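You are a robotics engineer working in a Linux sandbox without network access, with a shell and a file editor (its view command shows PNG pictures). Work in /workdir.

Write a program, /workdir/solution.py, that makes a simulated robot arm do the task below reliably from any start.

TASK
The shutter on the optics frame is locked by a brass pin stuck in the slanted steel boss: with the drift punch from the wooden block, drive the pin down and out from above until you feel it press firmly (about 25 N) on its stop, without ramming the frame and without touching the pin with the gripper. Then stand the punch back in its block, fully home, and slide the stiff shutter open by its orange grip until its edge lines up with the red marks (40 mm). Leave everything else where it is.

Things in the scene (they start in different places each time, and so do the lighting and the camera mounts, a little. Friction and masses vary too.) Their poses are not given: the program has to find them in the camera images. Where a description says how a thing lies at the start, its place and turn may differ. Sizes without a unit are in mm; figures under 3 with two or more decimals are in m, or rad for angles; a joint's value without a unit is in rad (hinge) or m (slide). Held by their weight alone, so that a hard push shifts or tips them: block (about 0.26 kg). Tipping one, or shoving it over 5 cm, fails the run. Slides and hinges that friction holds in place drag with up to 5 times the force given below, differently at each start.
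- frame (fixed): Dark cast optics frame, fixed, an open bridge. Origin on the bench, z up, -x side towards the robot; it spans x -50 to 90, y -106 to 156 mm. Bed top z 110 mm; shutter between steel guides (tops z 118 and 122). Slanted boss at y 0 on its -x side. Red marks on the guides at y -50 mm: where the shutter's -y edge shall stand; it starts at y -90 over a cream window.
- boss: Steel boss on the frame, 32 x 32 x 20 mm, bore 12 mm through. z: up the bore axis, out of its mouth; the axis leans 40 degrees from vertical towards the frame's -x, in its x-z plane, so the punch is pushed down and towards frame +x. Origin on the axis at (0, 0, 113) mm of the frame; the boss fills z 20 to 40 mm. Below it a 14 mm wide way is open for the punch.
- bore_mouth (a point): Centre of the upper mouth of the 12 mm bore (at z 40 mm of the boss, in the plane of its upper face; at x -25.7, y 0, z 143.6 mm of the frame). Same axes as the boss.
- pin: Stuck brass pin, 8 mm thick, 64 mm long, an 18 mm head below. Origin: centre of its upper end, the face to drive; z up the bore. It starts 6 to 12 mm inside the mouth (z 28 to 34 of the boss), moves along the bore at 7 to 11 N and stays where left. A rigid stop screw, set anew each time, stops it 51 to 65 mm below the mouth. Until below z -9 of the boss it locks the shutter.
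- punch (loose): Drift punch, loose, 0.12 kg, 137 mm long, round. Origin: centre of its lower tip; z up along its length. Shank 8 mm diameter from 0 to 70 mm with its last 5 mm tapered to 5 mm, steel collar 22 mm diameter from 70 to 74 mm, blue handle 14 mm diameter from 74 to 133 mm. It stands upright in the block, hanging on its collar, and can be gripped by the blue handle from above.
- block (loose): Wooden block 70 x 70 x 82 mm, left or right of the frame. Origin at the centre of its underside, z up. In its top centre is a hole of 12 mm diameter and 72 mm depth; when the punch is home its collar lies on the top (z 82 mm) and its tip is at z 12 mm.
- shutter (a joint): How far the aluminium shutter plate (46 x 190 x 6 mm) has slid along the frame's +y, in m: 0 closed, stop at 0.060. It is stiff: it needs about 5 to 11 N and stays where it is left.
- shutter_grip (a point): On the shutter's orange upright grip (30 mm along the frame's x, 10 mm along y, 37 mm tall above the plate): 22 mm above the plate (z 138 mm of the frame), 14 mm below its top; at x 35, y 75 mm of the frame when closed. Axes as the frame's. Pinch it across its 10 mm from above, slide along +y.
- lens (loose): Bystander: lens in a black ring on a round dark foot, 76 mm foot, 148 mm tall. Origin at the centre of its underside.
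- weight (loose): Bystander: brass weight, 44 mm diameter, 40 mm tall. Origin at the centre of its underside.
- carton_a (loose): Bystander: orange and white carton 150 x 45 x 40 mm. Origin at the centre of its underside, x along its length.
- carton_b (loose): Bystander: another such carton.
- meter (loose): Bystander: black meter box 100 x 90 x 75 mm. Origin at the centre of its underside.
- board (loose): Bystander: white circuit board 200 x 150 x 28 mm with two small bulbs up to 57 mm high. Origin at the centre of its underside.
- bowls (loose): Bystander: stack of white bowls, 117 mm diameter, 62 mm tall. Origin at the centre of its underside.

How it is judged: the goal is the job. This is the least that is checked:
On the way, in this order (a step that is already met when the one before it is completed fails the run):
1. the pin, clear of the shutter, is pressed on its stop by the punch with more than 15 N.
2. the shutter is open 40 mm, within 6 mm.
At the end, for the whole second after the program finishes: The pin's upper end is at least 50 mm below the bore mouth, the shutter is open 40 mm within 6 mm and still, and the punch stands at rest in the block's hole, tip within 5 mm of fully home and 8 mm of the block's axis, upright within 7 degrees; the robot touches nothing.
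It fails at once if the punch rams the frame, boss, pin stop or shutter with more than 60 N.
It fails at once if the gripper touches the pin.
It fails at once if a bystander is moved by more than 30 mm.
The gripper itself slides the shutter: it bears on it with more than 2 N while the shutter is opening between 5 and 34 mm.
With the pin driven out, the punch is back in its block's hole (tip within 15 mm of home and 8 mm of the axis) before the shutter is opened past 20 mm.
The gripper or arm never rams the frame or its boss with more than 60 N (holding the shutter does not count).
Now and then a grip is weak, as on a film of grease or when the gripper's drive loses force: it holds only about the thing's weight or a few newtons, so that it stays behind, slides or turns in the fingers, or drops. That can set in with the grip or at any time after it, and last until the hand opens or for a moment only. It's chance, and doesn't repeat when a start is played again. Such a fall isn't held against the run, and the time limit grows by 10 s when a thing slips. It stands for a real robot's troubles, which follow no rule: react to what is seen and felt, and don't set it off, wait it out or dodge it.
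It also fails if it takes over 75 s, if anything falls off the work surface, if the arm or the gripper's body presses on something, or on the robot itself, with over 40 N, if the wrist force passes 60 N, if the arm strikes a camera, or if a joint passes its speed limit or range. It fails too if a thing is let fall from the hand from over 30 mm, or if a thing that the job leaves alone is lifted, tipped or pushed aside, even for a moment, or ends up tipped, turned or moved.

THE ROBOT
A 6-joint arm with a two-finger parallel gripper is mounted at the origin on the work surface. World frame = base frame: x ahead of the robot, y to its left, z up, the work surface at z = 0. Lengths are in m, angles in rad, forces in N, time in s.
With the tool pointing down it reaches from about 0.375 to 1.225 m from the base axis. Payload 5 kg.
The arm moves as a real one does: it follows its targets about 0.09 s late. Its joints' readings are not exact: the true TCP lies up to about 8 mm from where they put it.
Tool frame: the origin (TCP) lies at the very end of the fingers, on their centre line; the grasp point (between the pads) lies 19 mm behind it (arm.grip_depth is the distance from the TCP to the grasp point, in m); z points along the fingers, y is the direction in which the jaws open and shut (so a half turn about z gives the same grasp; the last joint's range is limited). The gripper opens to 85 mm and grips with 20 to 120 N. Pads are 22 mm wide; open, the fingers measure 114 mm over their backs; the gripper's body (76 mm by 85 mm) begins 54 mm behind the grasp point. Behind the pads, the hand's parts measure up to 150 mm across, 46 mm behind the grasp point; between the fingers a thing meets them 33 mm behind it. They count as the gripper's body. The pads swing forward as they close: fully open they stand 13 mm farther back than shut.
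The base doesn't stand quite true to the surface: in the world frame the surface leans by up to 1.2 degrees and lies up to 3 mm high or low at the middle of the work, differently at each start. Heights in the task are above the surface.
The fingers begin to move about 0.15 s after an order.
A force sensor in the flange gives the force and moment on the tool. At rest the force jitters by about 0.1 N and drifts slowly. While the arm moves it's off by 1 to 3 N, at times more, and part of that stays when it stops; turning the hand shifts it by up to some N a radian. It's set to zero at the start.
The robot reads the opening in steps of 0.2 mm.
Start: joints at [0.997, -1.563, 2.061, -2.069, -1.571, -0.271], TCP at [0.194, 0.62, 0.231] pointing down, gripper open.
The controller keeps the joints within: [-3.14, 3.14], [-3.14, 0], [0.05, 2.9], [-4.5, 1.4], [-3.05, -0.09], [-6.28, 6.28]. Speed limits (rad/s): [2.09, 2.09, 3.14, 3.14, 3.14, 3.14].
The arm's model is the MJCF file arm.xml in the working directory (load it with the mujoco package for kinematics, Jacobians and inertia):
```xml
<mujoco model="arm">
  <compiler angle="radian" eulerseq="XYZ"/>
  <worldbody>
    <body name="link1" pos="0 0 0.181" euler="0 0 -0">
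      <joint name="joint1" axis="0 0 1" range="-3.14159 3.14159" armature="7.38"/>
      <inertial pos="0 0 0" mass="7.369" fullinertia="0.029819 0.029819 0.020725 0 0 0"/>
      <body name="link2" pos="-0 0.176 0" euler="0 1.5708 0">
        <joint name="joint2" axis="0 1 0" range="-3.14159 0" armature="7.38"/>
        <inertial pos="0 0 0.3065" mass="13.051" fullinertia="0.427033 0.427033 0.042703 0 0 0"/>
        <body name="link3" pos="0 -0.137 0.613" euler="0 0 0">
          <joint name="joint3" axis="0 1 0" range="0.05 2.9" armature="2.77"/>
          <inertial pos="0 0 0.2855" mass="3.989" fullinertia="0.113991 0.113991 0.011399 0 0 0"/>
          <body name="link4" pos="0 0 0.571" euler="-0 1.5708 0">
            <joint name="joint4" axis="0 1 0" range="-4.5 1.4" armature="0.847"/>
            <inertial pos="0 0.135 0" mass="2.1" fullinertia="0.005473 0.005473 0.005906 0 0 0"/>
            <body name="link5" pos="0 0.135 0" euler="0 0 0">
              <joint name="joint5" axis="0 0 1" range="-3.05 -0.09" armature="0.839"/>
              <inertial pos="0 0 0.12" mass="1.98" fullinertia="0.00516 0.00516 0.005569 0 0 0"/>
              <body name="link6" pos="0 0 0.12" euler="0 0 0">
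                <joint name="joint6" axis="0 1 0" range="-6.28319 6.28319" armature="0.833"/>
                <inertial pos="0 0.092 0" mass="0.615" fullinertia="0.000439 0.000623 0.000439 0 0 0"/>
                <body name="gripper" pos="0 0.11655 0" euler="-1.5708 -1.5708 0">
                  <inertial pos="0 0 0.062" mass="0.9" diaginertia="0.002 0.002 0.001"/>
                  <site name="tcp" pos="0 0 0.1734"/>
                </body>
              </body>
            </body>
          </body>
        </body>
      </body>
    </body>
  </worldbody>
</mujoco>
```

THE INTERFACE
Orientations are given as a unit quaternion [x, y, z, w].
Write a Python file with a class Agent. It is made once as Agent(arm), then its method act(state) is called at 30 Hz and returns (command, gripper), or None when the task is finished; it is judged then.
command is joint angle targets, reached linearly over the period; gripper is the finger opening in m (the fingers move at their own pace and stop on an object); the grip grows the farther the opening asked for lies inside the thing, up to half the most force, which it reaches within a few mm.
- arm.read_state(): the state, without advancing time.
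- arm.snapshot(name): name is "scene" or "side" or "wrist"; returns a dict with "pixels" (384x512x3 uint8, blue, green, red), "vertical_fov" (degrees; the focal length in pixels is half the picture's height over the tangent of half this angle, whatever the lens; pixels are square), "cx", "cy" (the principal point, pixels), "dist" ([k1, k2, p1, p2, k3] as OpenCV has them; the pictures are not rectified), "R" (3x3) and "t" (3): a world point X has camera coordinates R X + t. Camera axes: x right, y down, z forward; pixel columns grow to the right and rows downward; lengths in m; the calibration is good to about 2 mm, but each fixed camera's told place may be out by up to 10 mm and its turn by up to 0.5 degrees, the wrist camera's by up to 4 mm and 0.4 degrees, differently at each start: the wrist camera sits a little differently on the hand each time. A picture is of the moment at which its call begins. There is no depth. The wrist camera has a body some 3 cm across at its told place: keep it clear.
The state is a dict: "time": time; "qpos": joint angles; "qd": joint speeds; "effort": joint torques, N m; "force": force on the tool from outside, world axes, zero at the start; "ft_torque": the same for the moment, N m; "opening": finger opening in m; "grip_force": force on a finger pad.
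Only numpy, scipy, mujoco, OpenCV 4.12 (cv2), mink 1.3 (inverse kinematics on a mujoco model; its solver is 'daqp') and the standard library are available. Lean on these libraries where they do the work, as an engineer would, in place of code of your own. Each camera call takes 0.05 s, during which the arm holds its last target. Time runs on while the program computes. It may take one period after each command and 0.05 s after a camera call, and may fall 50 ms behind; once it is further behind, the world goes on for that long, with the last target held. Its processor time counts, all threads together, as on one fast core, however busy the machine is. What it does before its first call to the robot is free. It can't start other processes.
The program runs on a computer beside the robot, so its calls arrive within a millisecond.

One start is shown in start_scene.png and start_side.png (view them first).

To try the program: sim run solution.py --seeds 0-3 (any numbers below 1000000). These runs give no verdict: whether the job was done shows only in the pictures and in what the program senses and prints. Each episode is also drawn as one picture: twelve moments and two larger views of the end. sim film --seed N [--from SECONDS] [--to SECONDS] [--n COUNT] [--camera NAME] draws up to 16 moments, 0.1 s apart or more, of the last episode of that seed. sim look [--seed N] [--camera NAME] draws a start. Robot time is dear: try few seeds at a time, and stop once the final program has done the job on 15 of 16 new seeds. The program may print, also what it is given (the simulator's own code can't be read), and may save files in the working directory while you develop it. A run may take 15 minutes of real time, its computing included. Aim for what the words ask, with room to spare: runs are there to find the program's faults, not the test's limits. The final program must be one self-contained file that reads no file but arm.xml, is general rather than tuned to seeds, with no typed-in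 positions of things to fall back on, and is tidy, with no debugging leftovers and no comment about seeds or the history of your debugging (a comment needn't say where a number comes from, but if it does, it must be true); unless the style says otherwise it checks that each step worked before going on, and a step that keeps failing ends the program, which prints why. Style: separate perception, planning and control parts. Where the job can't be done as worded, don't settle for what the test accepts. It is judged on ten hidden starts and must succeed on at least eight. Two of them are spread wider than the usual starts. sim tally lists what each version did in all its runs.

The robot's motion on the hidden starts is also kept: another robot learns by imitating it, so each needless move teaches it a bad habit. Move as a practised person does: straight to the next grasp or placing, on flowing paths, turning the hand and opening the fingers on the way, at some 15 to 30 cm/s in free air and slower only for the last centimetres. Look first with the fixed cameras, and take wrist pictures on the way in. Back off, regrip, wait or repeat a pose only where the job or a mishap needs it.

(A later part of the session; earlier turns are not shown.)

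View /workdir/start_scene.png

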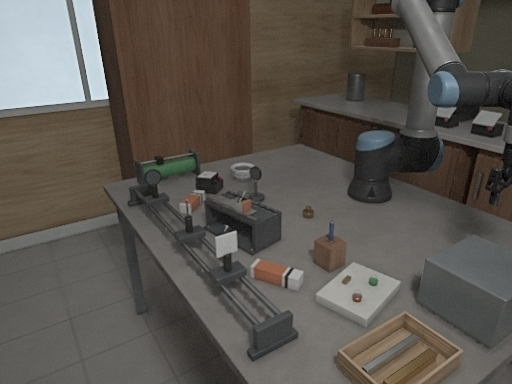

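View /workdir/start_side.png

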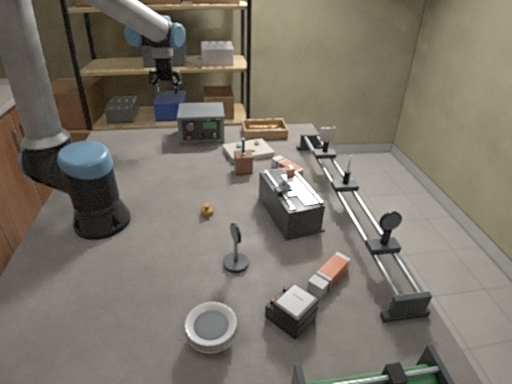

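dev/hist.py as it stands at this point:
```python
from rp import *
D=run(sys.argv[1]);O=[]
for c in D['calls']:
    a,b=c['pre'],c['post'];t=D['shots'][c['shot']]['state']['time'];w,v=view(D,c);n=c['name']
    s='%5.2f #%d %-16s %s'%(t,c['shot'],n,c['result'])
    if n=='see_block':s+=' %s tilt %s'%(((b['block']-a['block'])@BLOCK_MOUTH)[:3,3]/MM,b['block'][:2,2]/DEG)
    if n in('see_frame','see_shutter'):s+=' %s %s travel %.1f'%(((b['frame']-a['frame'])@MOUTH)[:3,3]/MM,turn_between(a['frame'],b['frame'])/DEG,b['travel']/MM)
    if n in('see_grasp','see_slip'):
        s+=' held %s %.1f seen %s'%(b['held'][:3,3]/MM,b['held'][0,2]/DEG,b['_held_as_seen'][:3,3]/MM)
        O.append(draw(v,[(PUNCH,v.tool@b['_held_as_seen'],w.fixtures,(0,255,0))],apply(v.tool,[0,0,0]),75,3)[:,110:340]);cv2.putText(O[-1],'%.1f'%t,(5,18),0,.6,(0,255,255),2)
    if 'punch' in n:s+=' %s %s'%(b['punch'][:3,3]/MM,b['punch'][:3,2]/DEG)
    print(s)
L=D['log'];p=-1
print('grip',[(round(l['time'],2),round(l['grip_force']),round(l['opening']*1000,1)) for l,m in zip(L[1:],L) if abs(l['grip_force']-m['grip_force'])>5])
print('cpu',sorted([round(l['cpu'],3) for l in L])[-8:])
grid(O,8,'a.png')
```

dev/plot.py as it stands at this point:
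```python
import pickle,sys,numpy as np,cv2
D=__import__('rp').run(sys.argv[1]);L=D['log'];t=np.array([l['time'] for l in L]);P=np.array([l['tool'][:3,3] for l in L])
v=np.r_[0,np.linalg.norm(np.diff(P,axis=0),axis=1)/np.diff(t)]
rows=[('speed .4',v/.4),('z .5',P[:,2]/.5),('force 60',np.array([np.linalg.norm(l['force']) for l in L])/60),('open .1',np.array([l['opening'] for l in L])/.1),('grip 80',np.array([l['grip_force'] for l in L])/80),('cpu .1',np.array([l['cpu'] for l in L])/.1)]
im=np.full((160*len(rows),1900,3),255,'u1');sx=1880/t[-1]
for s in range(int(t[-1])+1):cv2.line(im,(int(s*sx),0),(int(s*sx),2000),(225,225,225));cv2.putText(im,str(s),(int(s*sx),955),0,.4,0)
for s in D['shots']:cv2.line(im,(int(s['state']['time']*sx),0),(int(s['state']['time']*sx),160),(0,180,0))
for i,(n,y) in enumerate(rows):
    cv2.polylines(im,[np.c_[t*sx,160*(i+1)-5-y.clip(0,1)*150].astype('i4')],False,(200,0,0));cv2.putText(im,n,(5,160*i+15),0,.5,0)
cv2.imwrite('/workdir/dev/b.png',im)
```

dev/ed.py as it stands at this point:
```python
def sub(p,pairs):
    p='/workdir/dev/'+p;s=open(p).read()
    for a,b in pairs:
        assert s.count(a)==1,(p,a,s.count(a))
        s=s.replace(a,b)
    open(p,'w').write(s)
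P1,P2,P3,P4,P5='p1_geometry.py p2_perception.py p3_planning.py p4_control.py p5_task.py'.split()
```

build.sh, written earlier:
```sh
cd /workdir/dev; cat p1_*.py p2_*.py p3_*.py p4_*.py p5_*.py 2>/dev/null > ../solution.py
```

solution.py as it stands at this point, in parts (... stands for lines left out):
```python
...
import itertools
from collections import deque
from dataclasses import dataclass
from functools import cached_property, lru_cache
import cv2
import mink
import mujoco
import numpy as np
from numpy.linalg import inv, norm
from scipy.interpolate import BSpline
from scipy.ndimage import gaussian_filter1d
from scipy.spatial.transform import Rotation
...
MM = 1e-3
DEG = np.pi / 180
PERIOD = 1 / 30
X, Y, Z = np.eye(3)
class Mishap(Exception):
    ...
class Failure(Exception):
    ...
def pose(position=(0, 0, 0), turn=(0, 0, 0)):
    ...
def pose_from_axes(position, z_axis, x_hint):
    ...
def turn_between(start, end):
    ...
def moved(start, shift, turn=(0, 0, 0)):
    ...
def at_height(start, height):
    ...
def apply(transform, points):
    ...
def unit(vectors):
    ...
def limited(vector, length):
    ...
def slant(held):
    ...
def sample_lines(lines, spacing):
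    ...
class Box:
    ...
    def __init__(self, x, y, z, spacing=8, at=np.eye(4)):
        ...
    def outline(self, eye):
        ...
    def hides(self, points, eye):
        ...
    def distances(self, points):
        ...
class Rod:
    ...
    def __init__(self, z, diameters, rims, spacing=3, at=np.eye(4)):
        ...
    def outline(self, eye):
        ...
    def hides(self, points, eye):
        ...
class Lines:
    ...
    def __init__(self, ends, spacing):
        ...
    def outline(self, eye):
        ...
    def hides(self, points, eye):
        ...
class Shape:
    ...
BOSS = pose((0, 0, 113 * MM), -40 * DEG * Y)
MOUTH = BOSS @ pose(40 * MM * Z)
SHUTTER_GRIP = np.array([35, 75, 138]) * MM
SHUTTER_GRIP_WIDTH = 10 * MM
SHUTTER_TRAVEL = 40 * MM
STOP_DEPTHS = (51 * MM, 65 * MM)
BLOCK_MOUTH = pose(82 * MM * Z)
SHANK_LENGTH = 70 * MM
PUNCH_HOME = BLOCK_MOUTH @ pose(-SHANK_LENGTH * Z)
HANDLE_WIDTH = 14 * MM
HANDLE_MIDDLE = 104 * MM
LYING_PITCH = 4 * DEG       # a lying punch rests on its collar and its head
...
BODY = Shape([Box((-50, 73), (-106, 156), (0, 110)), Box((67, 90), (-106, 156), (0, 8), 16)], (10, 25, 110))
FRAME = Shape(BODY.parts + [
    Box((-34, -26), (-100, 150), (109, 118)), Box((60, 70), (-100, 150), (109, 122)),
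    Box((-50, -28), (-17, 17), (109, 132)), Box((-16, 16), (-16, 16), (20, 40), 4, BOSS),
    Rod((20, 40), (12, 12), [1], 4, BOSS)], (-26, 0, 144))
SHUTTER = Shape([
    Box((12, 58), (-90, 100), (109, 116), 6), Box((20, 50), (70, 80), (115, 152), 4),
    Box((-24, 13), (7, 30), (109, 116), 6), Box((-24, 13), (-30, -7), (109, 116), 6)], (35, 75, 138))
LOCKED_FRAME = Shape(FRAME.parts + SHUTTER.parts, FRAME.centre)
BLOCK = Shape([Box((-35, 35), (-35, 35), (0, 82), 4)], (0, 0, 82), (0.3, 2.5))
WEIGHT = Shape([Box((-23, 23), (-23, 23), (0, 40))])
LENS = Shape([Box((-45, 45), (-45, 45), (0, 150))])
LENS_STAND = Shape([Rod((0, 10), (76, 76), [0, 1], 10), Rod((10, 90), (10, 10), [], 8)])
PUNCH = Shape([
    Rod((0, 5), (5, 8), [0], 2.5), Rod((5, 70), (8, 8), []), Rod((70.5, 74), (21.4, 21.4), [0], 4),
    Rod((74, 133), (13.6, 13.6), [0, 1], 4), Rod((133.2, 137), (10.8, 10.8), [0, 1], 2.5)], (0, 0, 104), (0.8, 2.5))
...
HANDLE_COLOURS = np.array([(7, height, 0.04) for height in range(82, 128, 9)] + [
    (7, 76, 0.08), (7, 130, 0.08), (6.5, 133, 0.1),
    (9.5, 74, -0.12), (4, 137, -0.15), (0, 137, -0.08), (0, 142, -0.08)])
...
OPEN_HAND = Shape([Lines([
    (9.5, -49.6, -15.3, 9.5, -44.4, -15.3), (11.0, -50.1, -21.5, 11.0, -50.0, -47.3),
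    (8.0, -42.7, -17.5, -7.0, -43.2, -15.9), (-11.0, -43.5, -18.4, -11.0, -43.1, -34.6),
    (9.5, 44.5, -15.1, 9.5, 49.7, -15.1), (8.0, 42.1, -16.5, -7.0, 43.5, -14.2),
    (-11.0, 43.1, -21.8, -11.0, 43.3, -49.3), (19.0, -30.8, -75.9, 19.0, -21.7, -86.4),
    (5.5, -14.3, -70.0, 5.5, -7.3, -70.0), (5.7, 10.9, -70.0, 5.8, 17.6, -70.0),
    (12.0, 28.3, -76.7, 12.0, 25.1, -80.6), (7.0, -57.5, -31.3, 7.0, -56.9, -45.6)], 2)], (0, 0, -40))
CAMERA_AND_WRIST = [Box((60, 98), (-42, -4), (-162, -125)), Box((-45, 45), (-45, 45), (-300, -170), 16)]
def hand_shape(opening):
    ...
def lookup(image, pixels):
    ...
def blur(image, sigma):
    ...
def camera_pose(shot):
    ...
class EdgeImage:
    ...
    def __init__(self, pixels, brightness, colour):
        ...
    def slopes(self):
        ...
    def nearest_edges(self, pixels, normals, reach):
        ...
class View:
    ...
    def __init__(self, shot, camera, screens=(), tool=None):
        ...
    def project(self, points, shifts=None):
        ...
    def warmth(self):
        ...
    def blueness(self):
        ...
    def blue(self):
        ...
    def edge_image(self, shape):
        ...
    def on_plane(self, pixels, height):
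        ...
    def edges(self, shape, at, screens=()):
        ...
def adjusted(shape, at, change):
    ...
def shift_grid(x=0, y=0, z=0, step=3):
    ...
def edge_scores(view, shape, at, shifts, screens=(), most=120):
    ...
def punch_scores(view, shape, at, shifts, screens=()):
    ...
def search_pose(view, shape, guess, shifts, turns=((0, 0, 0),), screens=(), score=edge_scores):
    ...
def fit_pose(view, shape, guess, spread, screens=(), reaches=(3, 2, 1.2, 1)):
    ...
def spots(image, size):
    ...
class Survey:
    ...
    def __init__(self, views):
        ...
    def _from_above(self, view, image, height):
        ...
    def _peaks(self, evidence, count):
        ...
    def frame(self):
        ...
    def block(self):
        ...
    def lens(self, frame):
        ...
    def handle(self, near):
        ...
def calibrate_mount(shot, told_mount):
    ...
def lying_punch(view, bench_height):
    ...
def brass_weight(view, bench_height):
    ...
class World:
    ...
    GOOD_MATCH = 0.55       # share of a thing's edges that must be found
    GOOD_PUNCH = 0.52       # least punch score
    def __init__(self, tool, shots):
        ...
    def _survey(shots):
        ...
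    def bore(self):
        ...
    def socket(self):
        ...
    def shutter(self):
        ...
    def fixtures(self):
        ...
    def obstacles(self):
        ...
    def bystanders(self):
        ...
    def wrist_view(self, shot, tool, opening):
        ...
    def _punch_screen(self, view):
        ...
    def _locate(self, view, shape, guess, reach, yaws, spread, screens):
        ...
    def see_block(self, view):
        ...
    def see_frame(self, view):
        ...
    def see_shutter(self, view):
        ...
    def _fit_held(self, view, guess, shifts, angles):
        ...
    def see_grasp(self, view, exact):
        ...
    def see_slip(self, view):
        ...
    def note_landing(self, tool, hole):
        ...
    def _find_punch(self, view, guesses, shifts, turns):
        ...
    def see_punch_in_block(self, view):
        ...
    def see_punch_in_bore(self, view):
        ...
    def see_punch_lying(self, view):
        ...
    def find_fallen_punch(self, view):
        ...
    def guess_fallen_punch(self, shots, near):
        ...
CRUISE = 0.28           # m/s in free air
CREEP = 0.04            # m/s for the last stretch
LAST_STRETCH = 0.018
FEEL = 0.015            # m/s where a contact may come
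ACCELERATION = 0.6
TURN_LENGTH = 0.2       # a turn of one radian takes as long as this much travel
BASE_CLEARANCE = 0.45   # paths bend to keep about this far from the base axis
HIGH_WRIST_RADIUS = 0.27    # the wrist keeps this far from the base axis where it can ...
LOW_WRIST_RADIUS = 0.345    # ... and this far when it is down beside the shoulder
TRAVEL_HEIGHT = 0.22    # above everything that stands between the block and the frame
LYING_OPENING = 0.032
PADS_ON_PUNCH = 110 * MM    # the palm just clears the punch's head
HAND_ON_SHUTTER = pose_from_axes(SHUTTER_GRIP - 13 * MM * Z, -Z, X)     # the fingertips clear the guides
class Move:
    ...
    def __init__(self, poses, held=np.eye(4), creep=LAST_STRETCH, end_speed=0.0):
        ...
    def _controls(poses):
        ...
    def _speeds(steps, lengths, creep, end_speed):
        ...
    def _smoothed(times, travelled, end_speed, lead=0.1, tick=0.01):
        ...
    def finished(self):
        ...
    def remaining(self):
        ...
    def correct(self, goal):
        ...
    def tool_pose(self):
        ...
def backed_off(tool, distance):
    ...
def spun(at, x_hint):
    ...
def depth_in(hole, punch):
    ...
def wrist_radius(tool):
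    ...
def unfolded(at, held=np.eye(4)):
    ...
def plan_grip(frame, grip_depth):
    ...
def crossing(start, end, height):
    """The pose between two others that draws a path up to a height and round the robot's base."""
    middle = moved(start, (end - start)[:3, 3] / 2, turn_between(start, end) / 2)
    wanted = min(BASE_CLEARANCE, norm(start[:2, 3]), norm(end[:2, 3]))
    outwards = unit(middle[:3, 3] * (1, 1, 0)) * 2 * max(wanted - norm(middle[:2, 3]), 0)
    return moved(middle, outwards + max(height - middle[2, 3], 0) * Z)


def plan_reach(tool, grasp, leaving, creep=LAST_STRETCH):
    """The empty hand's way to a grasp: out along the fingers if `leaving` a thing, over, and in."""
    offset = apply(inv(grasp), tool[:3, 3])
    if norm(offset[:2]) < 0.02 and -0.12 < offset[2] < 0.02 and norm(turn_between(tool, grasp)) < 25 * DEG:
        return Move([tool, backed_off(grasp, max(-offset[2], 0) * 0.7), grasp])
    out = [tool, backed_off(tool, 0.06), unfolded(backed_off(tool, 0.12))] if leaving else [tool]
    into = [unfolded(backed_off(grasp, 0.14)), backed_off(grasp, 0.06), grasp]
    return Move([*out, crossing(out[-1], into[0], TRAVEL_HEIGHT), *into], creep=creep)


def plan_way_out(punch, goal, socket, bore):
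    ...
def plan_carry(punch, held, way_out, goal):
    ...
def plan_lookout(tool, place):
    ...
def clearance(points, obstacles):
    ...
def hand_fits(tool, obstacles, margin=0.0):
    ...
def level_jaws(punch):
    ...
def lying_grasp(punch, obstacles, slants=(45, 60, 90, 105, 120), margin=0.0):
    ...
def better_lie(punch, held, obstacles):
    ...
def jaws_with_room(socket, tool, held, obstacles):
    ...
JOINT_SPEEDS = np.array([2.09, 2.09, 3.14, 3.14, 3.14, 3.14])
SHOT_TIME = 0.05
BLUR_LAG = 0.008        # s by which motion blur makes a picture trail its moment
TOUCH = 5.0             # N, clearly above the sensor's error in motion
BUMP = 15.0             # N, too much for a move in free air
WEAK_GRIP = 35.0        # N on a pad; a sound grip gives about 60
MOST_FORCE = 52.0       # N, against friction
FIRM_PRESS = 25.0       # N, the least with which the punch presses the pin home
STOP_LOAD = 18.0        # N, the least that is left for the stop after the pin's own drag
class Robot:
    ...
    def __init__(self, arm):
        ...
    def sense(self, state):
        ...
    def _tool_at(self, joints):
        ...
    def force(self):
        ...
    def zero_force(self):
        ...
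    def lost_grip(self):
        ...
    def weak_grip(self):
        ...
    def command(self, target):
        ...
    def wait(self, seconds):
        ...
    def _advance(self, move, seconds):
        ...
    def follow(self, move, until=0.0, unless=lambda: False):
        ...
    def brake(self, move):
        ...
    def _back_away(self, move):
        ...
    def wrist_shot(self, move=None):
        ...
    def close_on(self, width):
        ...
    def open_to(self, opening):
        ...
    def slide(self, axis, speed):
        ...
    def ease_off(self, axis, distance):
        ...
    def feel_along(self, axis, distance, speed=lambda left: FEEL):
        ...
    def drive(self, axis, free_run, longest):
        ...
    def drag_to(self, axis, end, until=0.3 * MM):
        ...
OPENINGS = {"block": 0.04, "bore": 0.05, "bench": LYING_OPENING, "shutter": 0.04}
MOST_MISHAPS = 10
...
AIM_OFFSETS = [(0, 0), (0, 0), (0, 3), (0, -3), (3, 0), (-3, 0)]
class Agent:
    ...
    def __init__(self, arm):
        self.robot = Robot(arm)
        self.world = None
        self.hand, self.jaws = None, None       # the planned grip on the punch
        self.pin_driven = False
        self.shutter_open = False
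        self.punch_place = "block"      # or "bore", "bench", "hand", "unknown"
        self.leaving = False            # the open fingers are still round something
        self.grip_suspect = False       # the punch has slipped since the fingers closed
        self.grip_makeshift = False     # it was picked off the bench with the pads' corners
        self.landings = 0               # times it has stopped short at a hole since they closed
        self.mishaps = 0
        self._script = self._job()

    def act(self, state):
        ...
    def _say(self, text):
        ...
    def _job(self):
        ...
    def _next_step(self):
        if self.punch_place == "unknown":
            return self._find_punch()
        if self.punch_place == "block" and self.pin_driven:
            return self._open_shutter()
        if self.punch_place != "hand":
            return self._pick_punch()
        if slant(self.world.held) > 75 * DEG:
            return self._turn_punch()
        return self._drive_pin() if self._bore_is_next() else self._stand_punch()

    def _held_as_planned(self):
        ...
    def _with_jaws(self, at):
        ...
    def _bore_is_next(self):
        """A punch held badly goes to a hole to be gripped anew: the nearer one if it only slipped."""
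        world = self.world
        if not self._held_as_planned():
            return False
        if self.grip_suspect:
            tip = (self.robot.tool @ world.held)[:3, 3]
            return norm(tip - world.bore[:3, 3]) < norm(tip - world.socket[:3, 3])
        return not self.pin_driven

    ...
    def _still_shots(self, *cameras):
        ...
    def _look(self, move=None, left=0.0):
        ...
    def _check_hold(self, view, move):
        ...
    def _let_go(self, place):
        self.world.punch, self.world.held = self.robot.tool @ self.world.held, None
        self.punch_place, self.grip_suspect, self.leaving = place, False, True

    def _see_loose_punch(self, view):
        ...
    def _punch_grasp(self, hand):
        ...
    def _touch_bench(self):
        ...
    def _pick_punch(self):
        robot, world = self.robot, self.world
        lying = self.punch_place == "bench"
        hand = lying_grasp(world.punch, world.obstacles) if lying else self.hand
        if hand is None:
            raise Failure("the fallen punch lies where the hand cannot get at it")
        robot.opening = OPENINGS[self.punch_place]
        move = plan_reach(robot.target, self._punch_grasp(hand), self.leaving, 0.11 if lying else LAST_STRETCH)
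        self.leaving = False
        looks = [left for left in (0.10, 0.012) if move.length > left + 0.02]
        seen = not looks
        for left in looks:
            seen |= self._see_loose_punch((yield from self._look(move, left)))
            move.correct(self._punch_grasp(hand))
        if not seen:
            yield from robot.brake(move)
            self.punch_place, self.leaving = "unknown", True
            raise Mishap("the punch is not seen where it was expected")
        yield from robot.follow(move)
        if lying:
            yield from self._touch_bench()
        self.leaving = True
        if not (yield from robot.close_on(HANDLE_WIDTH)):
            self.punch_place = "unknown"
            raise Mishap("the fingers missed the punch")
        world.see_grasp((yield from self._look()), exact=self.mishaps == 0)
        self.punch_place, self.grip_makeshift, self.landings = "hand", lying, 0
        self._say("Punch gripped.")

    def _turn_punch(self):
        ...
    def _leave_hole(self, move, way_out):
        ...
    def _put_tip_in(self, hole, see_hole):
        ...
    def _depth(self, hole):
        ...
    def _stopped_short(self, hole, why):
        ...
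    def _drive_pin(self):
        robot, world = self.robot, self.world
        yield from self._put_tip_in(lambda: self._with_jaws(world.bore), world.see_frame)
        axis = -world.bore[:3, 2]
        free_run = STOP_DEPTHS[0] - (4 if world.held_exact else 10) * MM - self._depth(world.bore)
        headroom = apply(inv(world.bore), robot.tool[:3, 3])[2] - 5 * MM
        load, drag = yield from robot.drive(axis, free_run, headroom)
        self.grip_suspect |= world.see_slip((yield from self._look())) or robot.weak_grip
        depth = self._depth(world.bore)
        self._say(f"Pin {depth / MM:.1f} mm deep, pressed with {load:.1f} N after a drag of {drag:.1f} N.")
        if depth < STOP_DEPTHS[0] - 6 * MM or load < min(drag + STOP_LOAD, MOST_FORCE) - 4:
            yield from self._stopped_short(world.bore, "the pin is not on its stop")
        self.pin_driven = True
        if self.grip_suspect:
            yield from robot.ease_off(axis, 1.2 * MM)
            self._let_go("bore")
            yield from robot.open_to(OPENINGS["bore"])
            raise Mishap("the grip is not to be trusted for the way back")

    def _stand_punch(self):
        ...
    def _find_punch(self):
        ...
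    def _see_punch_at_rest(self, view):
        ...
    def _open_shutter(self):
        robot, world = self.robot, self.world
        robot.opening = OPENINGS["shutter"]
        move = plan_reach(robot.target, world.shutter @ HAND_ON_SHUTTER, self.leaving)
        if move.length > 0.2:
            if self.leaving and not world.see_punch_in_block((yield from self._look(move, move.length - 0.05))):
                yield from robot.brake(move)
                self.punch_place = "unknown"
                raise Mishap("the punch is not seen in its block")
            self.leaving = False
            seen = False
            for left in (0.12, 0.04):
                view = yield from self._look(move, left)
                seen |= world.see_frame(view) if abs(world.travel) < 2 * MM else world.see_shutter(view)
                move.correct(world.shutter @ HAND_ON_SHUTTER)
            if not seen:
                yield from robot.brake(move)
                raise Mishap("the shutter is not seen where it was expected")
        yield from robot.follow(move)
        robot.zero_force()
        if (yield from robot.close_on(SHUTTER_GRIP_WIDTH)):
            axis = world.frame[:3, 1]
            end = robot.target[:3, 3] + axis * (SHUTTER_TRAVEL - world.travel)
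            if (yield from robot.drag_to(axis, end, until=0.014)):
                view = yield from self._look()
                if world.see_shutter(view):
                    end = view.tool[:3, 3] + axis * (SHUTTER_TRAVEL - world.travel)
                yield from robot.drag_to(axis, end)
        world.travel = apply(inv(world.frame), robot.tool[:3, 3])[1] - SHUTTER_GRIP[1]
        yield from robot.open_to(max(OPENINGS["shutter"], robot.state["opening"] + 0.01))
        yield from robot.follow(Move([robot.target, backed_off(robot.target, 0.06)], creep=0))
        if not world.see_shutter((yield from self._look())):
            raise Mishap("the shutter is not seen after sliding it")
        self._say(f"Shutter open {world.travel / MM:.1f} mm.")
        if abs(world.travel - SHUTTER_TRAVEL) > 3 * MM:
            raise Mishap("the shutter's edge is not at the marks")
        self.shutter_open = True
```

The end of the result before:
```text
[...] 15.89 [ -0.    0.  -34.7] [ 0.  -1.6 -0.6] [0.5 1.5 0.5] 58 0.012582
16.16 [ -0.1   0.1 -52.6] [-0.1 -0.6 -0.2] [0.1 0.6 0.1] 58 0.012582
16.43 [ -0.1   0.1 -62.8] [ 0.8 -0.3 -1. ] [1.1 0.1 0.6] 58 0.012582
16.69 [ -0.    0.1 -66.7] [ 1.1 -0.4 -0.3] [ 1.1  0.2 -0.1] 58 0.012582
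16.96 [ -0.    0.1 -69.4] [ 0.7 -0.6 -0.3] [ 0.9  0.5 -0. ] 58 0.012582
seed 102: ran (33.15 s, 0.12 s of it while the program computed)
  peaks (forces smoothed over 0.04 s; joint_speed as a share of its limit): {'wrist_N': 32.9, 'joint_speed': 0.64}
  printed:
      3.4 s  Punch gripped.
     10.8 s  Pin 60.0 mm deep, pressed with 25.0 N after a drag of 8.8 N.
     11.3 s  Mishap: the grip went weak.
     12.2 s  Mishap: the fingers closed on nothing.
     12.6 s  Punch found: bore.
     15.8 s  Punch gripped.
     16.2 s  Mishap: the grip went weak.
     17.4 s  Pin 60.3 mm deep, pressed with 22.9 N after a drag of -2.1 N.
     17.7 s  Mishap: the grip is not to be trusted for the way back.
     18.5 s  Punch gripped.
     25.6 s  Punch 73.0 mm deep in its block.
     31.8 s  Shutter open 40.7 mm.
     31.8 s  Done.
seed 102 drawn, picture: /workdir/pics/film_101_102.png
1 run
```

```bash
cd /workdir/dev; python hist.py d102; python plot.py d102; python - <<'E'
from ed import *
sub(P5,[
("""        self.pin_driven = False
""","""        self.pin_depth = None           # known once the pin is on its stop
"""),
("""== "block" and self.pin_driven:""","""== "block" and self.pin_depth is not None:"""),
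("""        return self._drive_pin() if self._bore_is_next() else self._stand_punch()
""","""        if not self._bore_is_next():
            return self._stand_punch()
        return self._drive_pin() if self.pin_depth is None else self._rest_punch_in_bore()
"""),
("return not self.pin_driven","return self.pin_depth is None"),
("""        self.pin_driven = True
        if self.grip_suspect:
            yield from robot.ease_off(axis, 1.2 * MM)
            self._let_go("bore")
            yield from robot.open_to(OPENINGS["bore"])
            raise Mishap("the grip is not to be trusted for the way back")
""","""        self.pin_depth = depth

    def _rest_punch_in_bore(self):
        \"\"\"Set the punch down on the driven pin, to grip it anew for the way back.\"\"\"
        robot, world = self.robot, self.world
        yield from self._put_tip_in(lambda: self._with_jaws(world.bore), world.see_frame)
        yield from robot.feel_along(-world.bore[:3, 2], self.pin_depth - self._depth(world.bore))
        if self._depth(world.bore) < self.pin_depth - 15 * MM:
            yield from self._stopped_short(world.bore, "the punch does not go back into the bore")
        self._say("The grip is not to be trusted; taking a new one.")
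        self._let_go("bore")
        yield from robot.open_to(OPENINGS["bore"])
"""),
])
E
cd ..; sh dev/build.sh
```

View /workdir/pics/film_101_102.png

View /workdir/dev/b.png

```text
 2.03 #3 see_block        True [ 7.2  7.7 10.7] tilt [ 0.6 -0.2]
 2.62 #4 see_block        True [ 0.7 -1.4 -2.3] tilt [ 0.6 -0.3]
 3.40 #5 see_grasp        None held [-0.1 -0.  91.4] 0.0 seen [-1.6  0.1 92.7]
 4.08 #6 see_slip         False held [-0.1 -0.  91.4] 0.0 seen [-1.6  0.1 92.7]
 5.37 #7 see_slip         False held [-0.1 -0.  91.4] 0.0 seen [-1.6  0.1 92.7]
 5.37 #7 see_frame        True [ 3.2 12.9 -3.5] [ 0.5 -0.8 -1.1] travel 0.0
 6.02 #8 see_slip         False held [-0.1 -0.  91.4] 0.0 seen [-1.6  0.1 92.7]
 6.02 #8 see_frame        True [-0.8 -2.3  0.2] [-0.1 -0.3  0.1] travel 0.0
10.77 #9 see_slip         False held [-0.1 -0.  91.4] 0.0 seen [-1.6  0.1 92.7]
11.28 #10 see_slip         True held [-12.8   0.4 117.9] 7.1 seen [-12.8   0.4 117.9]
12.57 #11 see_block        False [0. 0. 0.] tilt [ 0.6 -0.3]
12.57 #11 see_punch_in_block False [496.1  18.5 193. ] [-30.3   7.5  48. ]
12.57 #11 see_punch_in_bore True [551.4  17.6 102.2] [-37.4   4.2  43.2]
14.22 #12 see_punch_in_bore True [544.7  18.4 109.9] [-37.4   4.2  43.2]
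14.90 #13 see_punch_in_bore True [549.4  17.9 104.5] [-37.4   4.2  43.2]
15.75 #14 see_grasp        None held [-0.1  0.4 92.9] 0.0 seen [-0.1  0.4 92.9]
16.17 #15 see_slip         False held [ 0.8  0.1 94.4] 0.0 seen [ 0.8  0.1 94.4]
17.35 #16 see_slip         False held [ 0.   0.4 95.5] 0.1 seen [ 0.   0.4 95.5]
18.53 #17 see_grasp        None held [-0.6  0.5 92.4] -0.0 seen [-0.6  0.5 92.4]
19.15 #18 see_slip         False held [-0.3  0.8 92.4] -0.1 seen [-0.3  0.8 92.4]
20.50 #19 see_slip         False held [-0.6  0.8 92.7] -0.2 seen [-0.6  0.8 92.7]
20.50 #19 see_block        True [ 1.5 -2.4  0.1] tilt [ 0.6 -0.3]
21.08 #20 see_slip         False held [-0.7  1.  93.2] -0.2 seen [-0.7  1.  93.2]
21.08 #20 see_block        True [-0.7  2.6  0.1] tilt [ 0.6 -0.3]
26.40 #21 see_punch_in_block True [447.9 316.9  20.5] [ 0.6 -0.3 57.3]
27.98 #22 see_frame        True [2.5 1.  1.5] [-0.3  0.5  0.3] travel 0.0
28.33 #23 see_frame        True [ 0.1 -0.6  0.6] [ 0.2  0.4 -0.4] travel 0.0
30.32 #24 see_shutter      True [-0.   0.3 -0.5] [0.1 0.1 0. ] travel 26.8
31.80 #25 see_shutter      True [-0.  -0.6 -1. ] [-0.1  0.  -0. ] travel 40.7
grip [(3.37, 58, 12.6), (11.08, 4, 14.0), (15.72, 58, 12.6), (15.97, 24, 13.3), (16.0, 8, 13.7), (16.07, 58, 12.6), (17.6, 5, 14.0), (18.5, 58, 12.6), (25.8, 5, 14.0), (29.42, 25, 9.3), (29.45, 63, 8.9), (30.87, 4, 10.3)]
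cpu [0.053, 0.054, 0.055, 0.06, 0.065, 0.068, 0.085, 0.193]
```

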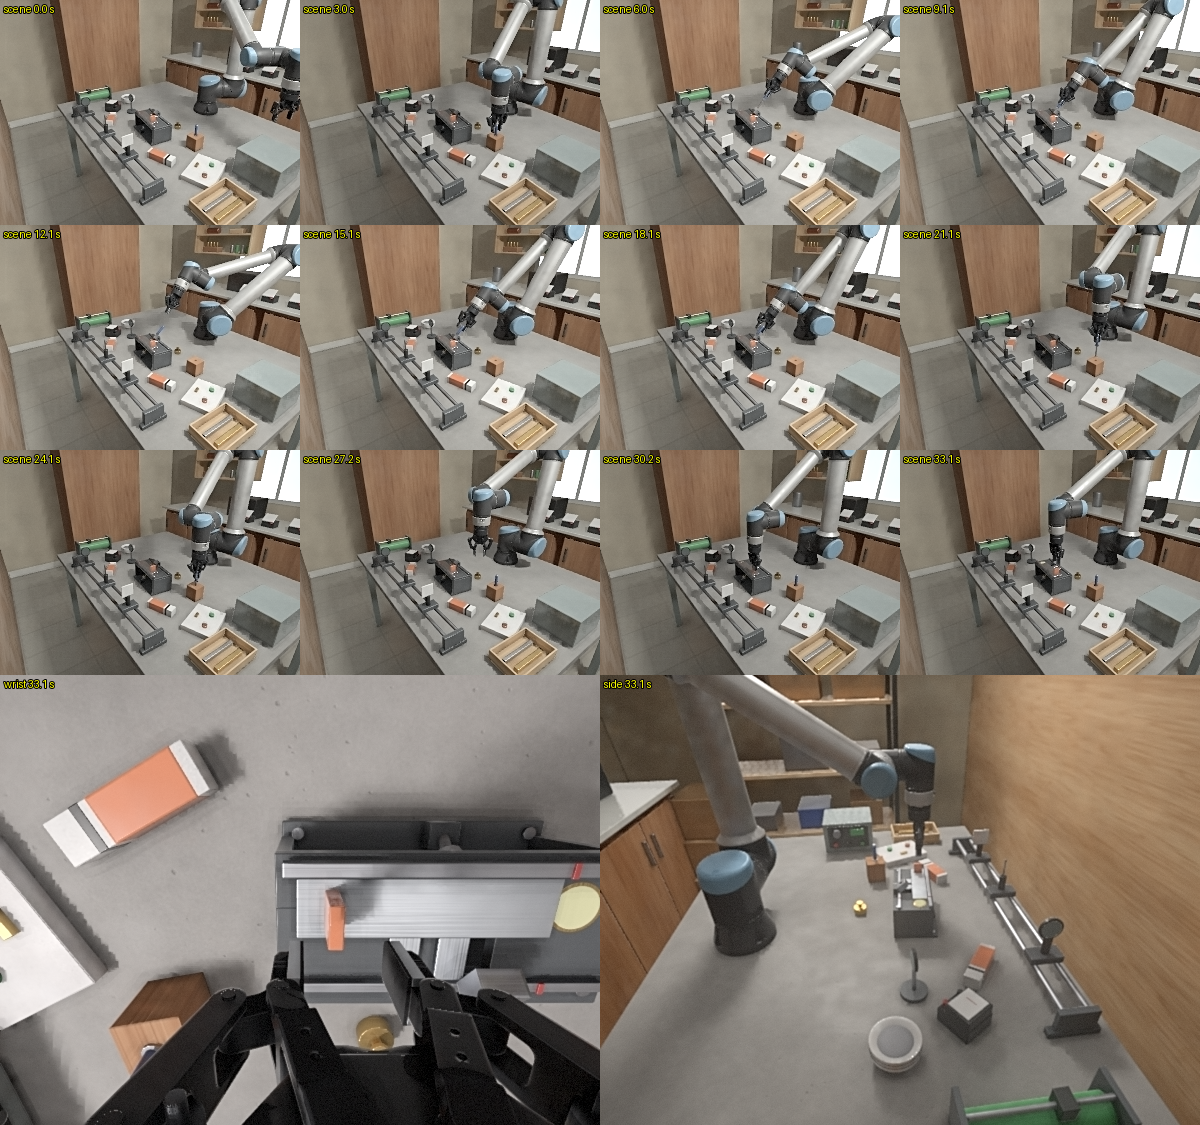

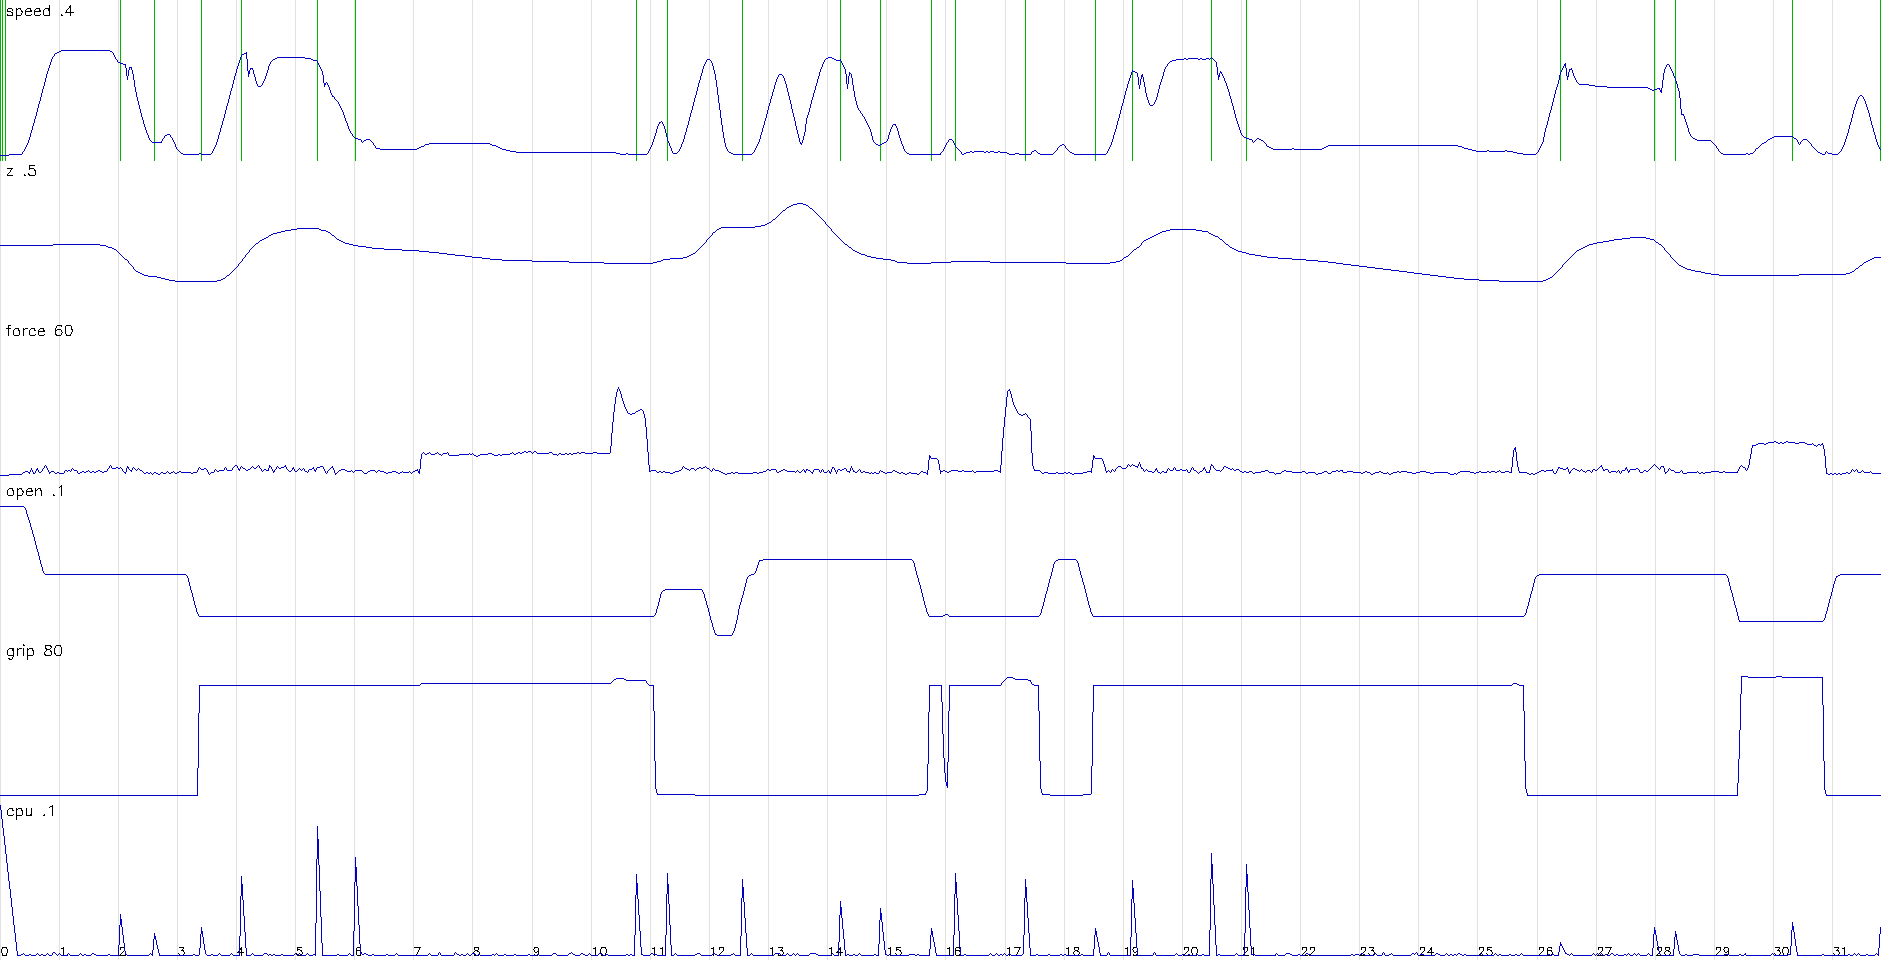

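```bash
cd /workdir/dev; python - <<'E'
from ed import *
sub(P3,[("def plan_reach(tool, grasp, leaving, creep","def plan_reach(tool, grasp, creep"),
("out along the fingers if `leaving` a thing, over, and in.","out along the fingers if it is among things, over, and in."),
(" if leaving else [tool]"," if tool[2, 3] < TRAVEL_HEIGHT else [tool]")])
sub(P5,[
("""        self.leaving = False            # the open fingers are still round something
""",""),
("self.punch_place, self.grip_suspect, self.leaving = place, False, True","self.punch_place, self.grip_suspect = place, False"),
("""self._punch_grasp(hand), self.leaving, 0.11 if lying else LAST_STRETCH)
        self.leaving = False
""","""self._punch_grasp(hand), creep=0.11 if lying else LAST_STRETCH)
"""),
('''self.punch_place, self.leaving = "unknown", True''','''self.punch_place = "unknown"'''),
("""        self.leaving = True
""",""),
("""                self.leaving = False
                continue""","""                continue"""),
("HAND_ON_SHUTTER, self.leaving)","HAND_ON_SHUTTER)"),
("""            if self.leaving and not world""","""            at_block = norm((robot.tool - world.socket)[:3, 3]) < 0.06
            if at_block and not world"""),
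("""            self.leaving = False
""",""),
])
E
cd ..; sh dev/build.sh; grep -n leaving solution.py; awk 'length>120{print FILENAME":"FNR": "length}' dev/p[1-5]_*.py; python -m pyflakes solution.py 2>&1 | head; python - <<'E'
import ast,re,collections
s=open('/workdir/solution.py').read();t=ast.parse(s)
names=set()
for n in ast.walk(t):
    if isinstance(n,(ast.FunctionDef,ast.ClassDef)):names.add(n.name)
    if isinstance(n,ast.Name) and isinstance(n.ctx,ast.Store):names.add(n.id)
    if isinstance(n,ast.Attribute) and isinstance(n.ctx,ast.Store):names.add(n.attr)
    if isinstance(n,ast.arg):names.add(n.arg)
    if isinstance(n,ast.alias):names.add(n.asname or n.name)
print([n for n in names if len(re.findall(r'\b'+n+r'\b',s))<2])
for f in ast.walk(t):
    if isinstance(f,ast.FunctionDef):
        st={n.id for n in ast.walk(f) if isinstance(n,ast.Name) and isinstance(n.ctx,ast.Store)}|{a.arg for a in f.args.args}
        ld={n.id for n in ast.walk(f) if isinstance(n,ast.Name) and isinstance(n.ctx,ast.Load)}
        if st-ld-{'_','self'}:print(f.name,st-ld-{'_','self'})
E
cat dev/p5_task.py
```

```text
dev/p2_perception.py:242: 124
dev/p2_perception.py:366: 123
dev/p2_perception.py:411: 126
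['Agent', 'act']
outline {'eye'}
outline {'eye'}
hides {'eye'}
# ======================================================================================
# Task
# ======================================================================================

OPENINGS = {"block": 0.04, "bore": 0.05, "bench": LYING_OPENING, "shutter": 0.04}
MOST_MISHAPS = 10
# Where to aim, in mm across the hole, each time the punch has landed beside it.
AIM_OFFSETS = [(0, 0), (0, 0), (0, 3), (0, -3), (3, 0), (-3, 0)]


class Agent:
    """Chooses the next step from what has been achieved, and checks each step before going on."""

    def __init__(self, arm):
        self.robot = Robot(arm)
        self.world = None
        self.hand, self.jaws = None, None       # the planned grip on the punch
        self.pin_depth = None           # known once the pin is on its stop
        self.shutter_open = False
        self.punch_place = "block"      # or "bore", "bench", "hand", "unknown"
        self.grip_suspect = False       # the punch has slipped since the fingers closed
        self.grip_makeshift = False     # it was picked off the bench with the pads' corners
        self.landings = 0               # times it has stopped short at a hole since they closed
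        self.mishaps = 0
        self._script = self._job()

    def act(self, state):
        self.robot.sense(state)
        return next(self._script, None)

    def _say(self, text):
        print(f"{self.robot.state['time']:5.1f} s  {text}")

    def _job(self):
        try:
            self.world = World(self.robot.tool, self._still_shots("wrist", "scene", "side"))
            self.hand, self.jaws = plan_grip(self.world.frame, self.robot.arm.grip_depth)
            while not self.shutter_open:
                try:
                    yield from self._next_step()
                except Mishap as mishap:
                    self.mishaps += 1
                    if self.mishaps > MOST_MISHAPS:
                        raise Failure(f"too many mishaps, the last: {mishap}") from mishap
                    self._say(f"Mishap: {mishap}.")
                    if self.punch_place == "hand" and self.robot.lost_grip:
                        self._let_go("unknown")
                    elif self.punch_place == "hand":
                        self.grip_suspect |= self.world.see_slip((yield from self._look()))
            self._say("Done.")
        except Failure as failure:
            self._say(f"Giving up: {failure}.")

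    def _next_step(self):
        if self.punch_place == "unknown":
            return self._find_punch()
        if self.punch_place == "block" and self.pin_depth is not None:
            return self._open_shutter()
        if self.punch_place != "hand":
            return self._pick_punch()
        if slant(self.world.held) > 75 * DEG:
            return self._turn_punch()
        if not self._bore_is_next():
            return self._stand_punch()
        return self._drive_pin() if self.pin_depth is None else self._rest_punch_in_bore()

    def _held_as_planned(self):
        return not self.grip_makeshift and abs(slant(self.world.held) - slant(inv(self.hand))) < 12 * DEG

    def _with_jaws(self, at):
        return spun(at, self.world.frame[:3, :3] @ self.jaws)

    def _bore_is_next(self):
        """A punch held badly goes to a hole to be gripped anew: the nearer one if it only slipped."""
        world = self.world
        if not self._held_as_planned():
            return False
        if self.grip_suspect:
            tip = (self.robot.tool @ world.held)[:3, 3]
            return norm(tip - world.bore[:3, 3]) < norm(tip - world.socket[:3, 3])
        return self.pin_depth is None

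    # ---- looking

    def _still_shots(self, *cameras):
        return {camera: self.robot.arm.snapshot(camera) for camera in cameras}

    def _look(self, move=None, left=0.0):
        """A wrist view, taken when the given length of a move is left."""
        if move is not None:
            yield from self.robot.follow(move, left)
        return self.world.wrist_view(*(yield from self.robot.wrist_shot(move)))

    def _check_hold(self, view, move):
        if self.world.see_slip(view):
            self.grip_suspect = True
            yield from self.robot.brake(move)
            raise Mishap("the punch slipped in the fingers")

    # ---- the punch

    def _let_go(self, place):
        self.world.punch, self.world.held = self.robot.tool @ self.world.held, None
        self.punch_place, self.grip_suspect = place, False

    def _see_loose_punch(self, view):
        world = self.world
        if self.punch_place == "block":
            seen = world.see_block(view)
            world.punch = world.block @ PUNCH_HOME
            return seen
        return world.see_punch_in_bore(view) if self.punch_place == "bore" else world.see_punch_lying(view)

    def _punch_grasp(self, hand):
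        world = self.world
        if self.punch_place == "bench":
            world.punch = level_jaws(world.punch)
            return moved(world.punch @ hand, 5 * MM * Z)
        world.punch = self._with_jaws(world.punch)
        return world.punch @ hand

    def _touch_bench(self):
        self.robot.zero_force()
        if (yield from self.robot.feel_along(-Z, 9 * MM, lambda left: FEEL / 2)):
            yield from self.robot.ease_off(-Z, 1.5 * MM)

    def _pick_punch(self):
        robot, world = self.robot, self.world
        lying = self.punch_place == "bench"
        hand = lying_grasp(world.punch, world.obstacles) if lying else self.hand
        if hand is None:
            raise Failure("the fallen punch lies where the hand cannot get at it")
        robot.opening = OPENINGS[self.punch_place]
        move = plan_reach(robot.target, self._punch_grasp(hand), creep=0.11 if lying else LAST_STRETCH)
        looks = [left for left in (0.10, 0.012) if move.length > left + 0.02]
        seen = not looks
        for left in looks:
            seen |= self._see_loose_punch((yield from self._look(move, left)))
            move.correct(self._punch_grasp(hand))
        if not seen:
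            yield from robot.brake(move)
            self.punch_place = "unknown"
            raise Mishap("the punch is not seen where it was expected")
        yield from robot.follow(move)
        if lying:
            yield from self._touch_bench()
        if not (yield from robot.close_on(HANDLE_WIDTH)):
            self.punch_place = "unknown"
            raise Mishap("the fingers missed the punch")
        world.see_grasp((yield from self._look()), exact=self.mishaps == 0)
        self.punch_place, self.grip_makeshift, self.landings = "hand", lying, 0
        self._say("Punch gripped.")

    def _turn_punch(self):
        """Lay the punch down turned, so that there is room to grip it at a slant."""
        robot, world = self.robot, self.world
        lie = better_lie(world.punch, world.held, world.obstacles)
        if lie is None:
            raise Failure("there is no room to turn the fallen punch")
        start, end = robot.target, moved(lie @ inv(world.held), 5 * MM * Z)
        move = Move([start, moved(start, 0.1 * Z), moved(end, 0.1 * Z), end])
        yield from self._check_hold((yield from self._look(move, 0.06)), move)
        yield from robot.follow(move)
        yield from self._touch_bench()
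        self._let_go("bench")
        yield from robot.open_to(OPENINGS["bench"])

    def _leave_hole(self, move, way_out):
        """Draw the punch out, making sure that it is well held before it leaves the hole's guidance."""
        robot = self.robot
        yield from robot.follow(move, move.length - norm(way_out) + 0.075, unless=lambda: robot.weak_grip)
        if robot.weak_grip and not self.grip_suspect:
            yield from robot.brake(move)
            self.grip_suspect = True
            raise Mishap("the grip went weak")
        yield from self._check_hold((yield from self._look(move, np.inf)), move)

    def _put_tip_in(self, hole, see_hole):
        """Carry the punch to a hole (a function giving its latest pose) and get the tip inside."""
        robot, world = self.robot, self.world
        if (depth_in(hole(), robot.tool @ world.held) or 0) > 4 * MM:
            return
        across = AIM_OFFSETS[self.landings % len(AIM_OFFSETS)]
        aim = pose(np.r_[across, 5 if world.held_exact else 9] * MM)
        held = world.held
        punch = robot.target @ held
        way_out = plan_way_out(punch, hole(), world.socket, world.bore)
        move = plan_carry(punch, held, way_out, hole() @ aim)
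        if way_out.any():
            yield from self._leave_hole(move, way_out)
        seen = False
        for left in (0.10, 0.012) if move.length > 0.12 else (0.012,):
            view = yield from self._look(move, left)
            yield from self._check_hold(view, move)
            seen |= see_hole(view)
            move.correct(hole() @ aim @ inv(world.held) @ held)
        if not seen:
            yield from robot.brake(move)
            raise Mishap("the hole is not seen where it was expected")
        yield from robot.follow(move)
        robot.zero_force()
        if (yield from robot.feel_along(-hole()[:3, 2], 3.5 * MM - self._depth(hole()))):
            yield from self._stopped_short(hole(), "the tip landed beside the hole")

    def _depth(self, hole):
        return -apply(inv(hole), (self.robot.tool @ self.world.held)[:3, 3])[2]

    def _stopped_short(self, hole, why):
        """Back out of a hole for another try; a stop near its mouth means that the tip missed it."""
        if self._depth(hole) < 14 * MM:
            self.world.note_landing(self.robot.tool, hole)
        self.landings += 1
        start = self.robot.target
        yield from self.robot.follow(Move([start, moved(start, hole[:3, 2] * (self._depth(hole) + 0.015))], creep=0))
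        raise Mishap(why)

    def _drive_pin(self):
        robot, world = self.robot, self.world
        yield from self._put_tip_in(lambda: self._with_jaws(world.bore), world.see_frame)
        axis = -world.bore[:3, 2]
        free_run = STOP_DEPTHS[0] - (4 if world.held_exact else 10) * MM - self._depth(world.bore)
        headroom = apply(inv(world.bore), robot.tool[:3, 3])[2] - 5 * MM
        load, drag = yield from robot.drive(axis, free_run, headroom)
        self.grip_suspect |= world.see_slip((yield from self._look())) or robot.weak_grip
        depth = self._depth(world.bore)
        self._say(f"Pin {depth / MM:.1f} mm deep, pressed with {load:.1f} N after a drag of {drag:.1f} N.")
        if depth < STOP_DEPTHS[0] - 6 * MM or load < min(drag + STOP_LOAD, MOST_FORCE) - 4:
            yield from self._stopped_short(world.bore, "the pin is not on its stop")
        self.pin_depth = depth

    def _rest_punch_in_bore(self):
        """Set the punch down on the driven pin, to grip it anew for the way back."""
        robot, world = self.robot, self.world
        yield from self._put_tip_in(lambda: self._with_jaws(world.bore), world.see_frame)
        yield from robot.feel_along(-world.bore[:3, 2], self.pin_depth - self._depth(world.bore))
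        if self._depth(world.bore) < self.pin_depth - 15 * MM:
            yield from self._stopped_short(world.bore, "the punch does not go back into the bore")
        self._say("The grip is not to be trusted; taking a new one.")
        self._let_go("bore")
        yield from robot.open_to(OPENINGS["bore"])

    def _stand_punch(self):
        robot, world = self.robot, self.world
        if self._held_as_planned():
            jaws = world.frame[:3, :3] @ self.jaws
        else:
            jaws = jaws_with_room(world.socket, robot.target, world.held, [(FRAME, world.frame), *world.bystanders])
        yield from self._put_tip_in(lambda: spun(world.socket, jaws), world.see_block)
        overrun, fastest = 12 * MM, 0.07 if world.held_exact and not self.grip_suspect else 0.025
        yield from robot.feel_along(-world.socket[:3, 2], SHANK_LENGTH + overrun - self._depth(world.socket),
                                    lambda left: np.clip(2.5 * (left - overrun - MM), 0.01, fastest))
        if self._depth(world.socket) < SHANK_LENGTH - 5 * MM:
            self.grip_suspect |= world.see_slip((yield from self._look()))
        depth = self._depth(world.socket)
        if depth < SHANK_LENGTH - 12 * MM:
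            yield from self._stopped_short(world.socket, "the punch does not go home in the block")
        self._say(f"Punch {depth / MM:.1f} mm deep in its block.")
        self._let_go("block")
        world.punch = world.block @ PUNCH_HOME
        yield from robot.open_to(OPENINGS["block"])

    def _find_punch(self):
        """Look for a lost punch: in the two holes first, then on the bench."""
        robot, world = self.robot, self.world
        yield from robot.open_to(OPENINGS["block"])
        lost_at = world.punch[:3, 3]
        for attempt in range(4):
            view = yield from self._look()
            world.see_block(view)
            if world.see_punch_in_block(view):
                self.punch_place = "block"
            elif world.see_punch_in_bore(view):
                self.punch_place = "bore"
            elif attempt > 0 and (yield from self._see_punch_at_rest(view)):
                self.punch_place = "bench"
            else:
                place = world.guess_fallen_punch(self._still_shots("scene", "side"), lost_at) if attempt else lost_at
                yield from robot.follow(plan_lookout(robot.target, place))
                yield from robot.wait(0.15)
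                continue
            self._say(f"Punch found: {self.punch_place}.")
            return
        raise Failure("the punch is nowhere to be seen")

    def _see_punch_at_rest(self, view):
        """Whether the punch is seen lying, watching it for as long as it rolls."""
        before = None
        for _ in range(15):
            if not self.world.find_fallen_punch(view):
                return False
            handle = view.project(apply(self.world.punch, HANDLE_MIDDLE * Z))
            if before is not None and norm(handle - before) < 1.5:
                break
            before = handle
            yield from self.robot.wait(0.2)
            view = yield from self._look()
        return True

    # ---- the shutter

    def _open_shutter(self):
        robot, world = self.robot, self.world
        robot.opening = OPENINGS["shutter"]
        move = plan_reach(robot.target, world.shutter @ HAND_ON_SHUTTER)
        if move.length > 0.2:
            at_block = norm((robot.tool - world.socket)[:3, 3]) < 0.06
            if at_block and not world.see_punch_in_block((yield from self._look(move, move.length - 0.05))):
                yield from robot.brake(move)
                self.punch_place = "unknown"
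                raise Mishap("the punch is not seen in its block")
            seen = False
            for left in (0.12, 0.04):
                view = yield from self._look(move, left)
                seen |= world.see_frame(view) if abs(world.travel) < 2 * MM else world.see_shutter(view)
                move.correct(world.shutter @ HAND_ON_SHUTTER)
            if not seen:
                yield from robot.brake(move)
                raise Mishap("the shutter is not seen where it was expected")
        yield from robot.follow(move)
        robot.zero_force()
        if (yield from robot.close_on(SHUTTER_GRIP_WIDTH)):
            axis = world.frame[:3, 1]
            end = robot.target[:3, 3] + axis * (SHUTTER_TRAVEL - world.travel)
            if (yield from robot.drag_to(axis, end, until=0.014)):
                view = yield from self._look()
                if world.see_shutter(view):
                    end = view.tool[:3, 3] + axis * (SHUTTER_TRAVEL - world.travel)
                yield from robot.drag_to(axis, end)
        world.travel = apply(inv(world.frame), robot.tool[:3, 3])[1] - SHUTTER_GRIP[1]
        yield from robot.open_to(max(OPENINGS["shutter"], robot.state["opening"] + 0.01))
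        yield from robot.follow(Move([robot.target, backed_off(robot.target, 0.06)], creep=0))
        if not world.see_shutter((yield from self._look())):
            raise Mishap("the shutter is not seen after sliding it")
        self._say(f"Shutter open {world.travel / MM:.1f} mm.")
        if abs(world.travel - SHUTTER_TRAVEL) > 3 * MM:
            raise Mishap("the shutter's edge is not at the marks")
        self.shutter_open = True
```

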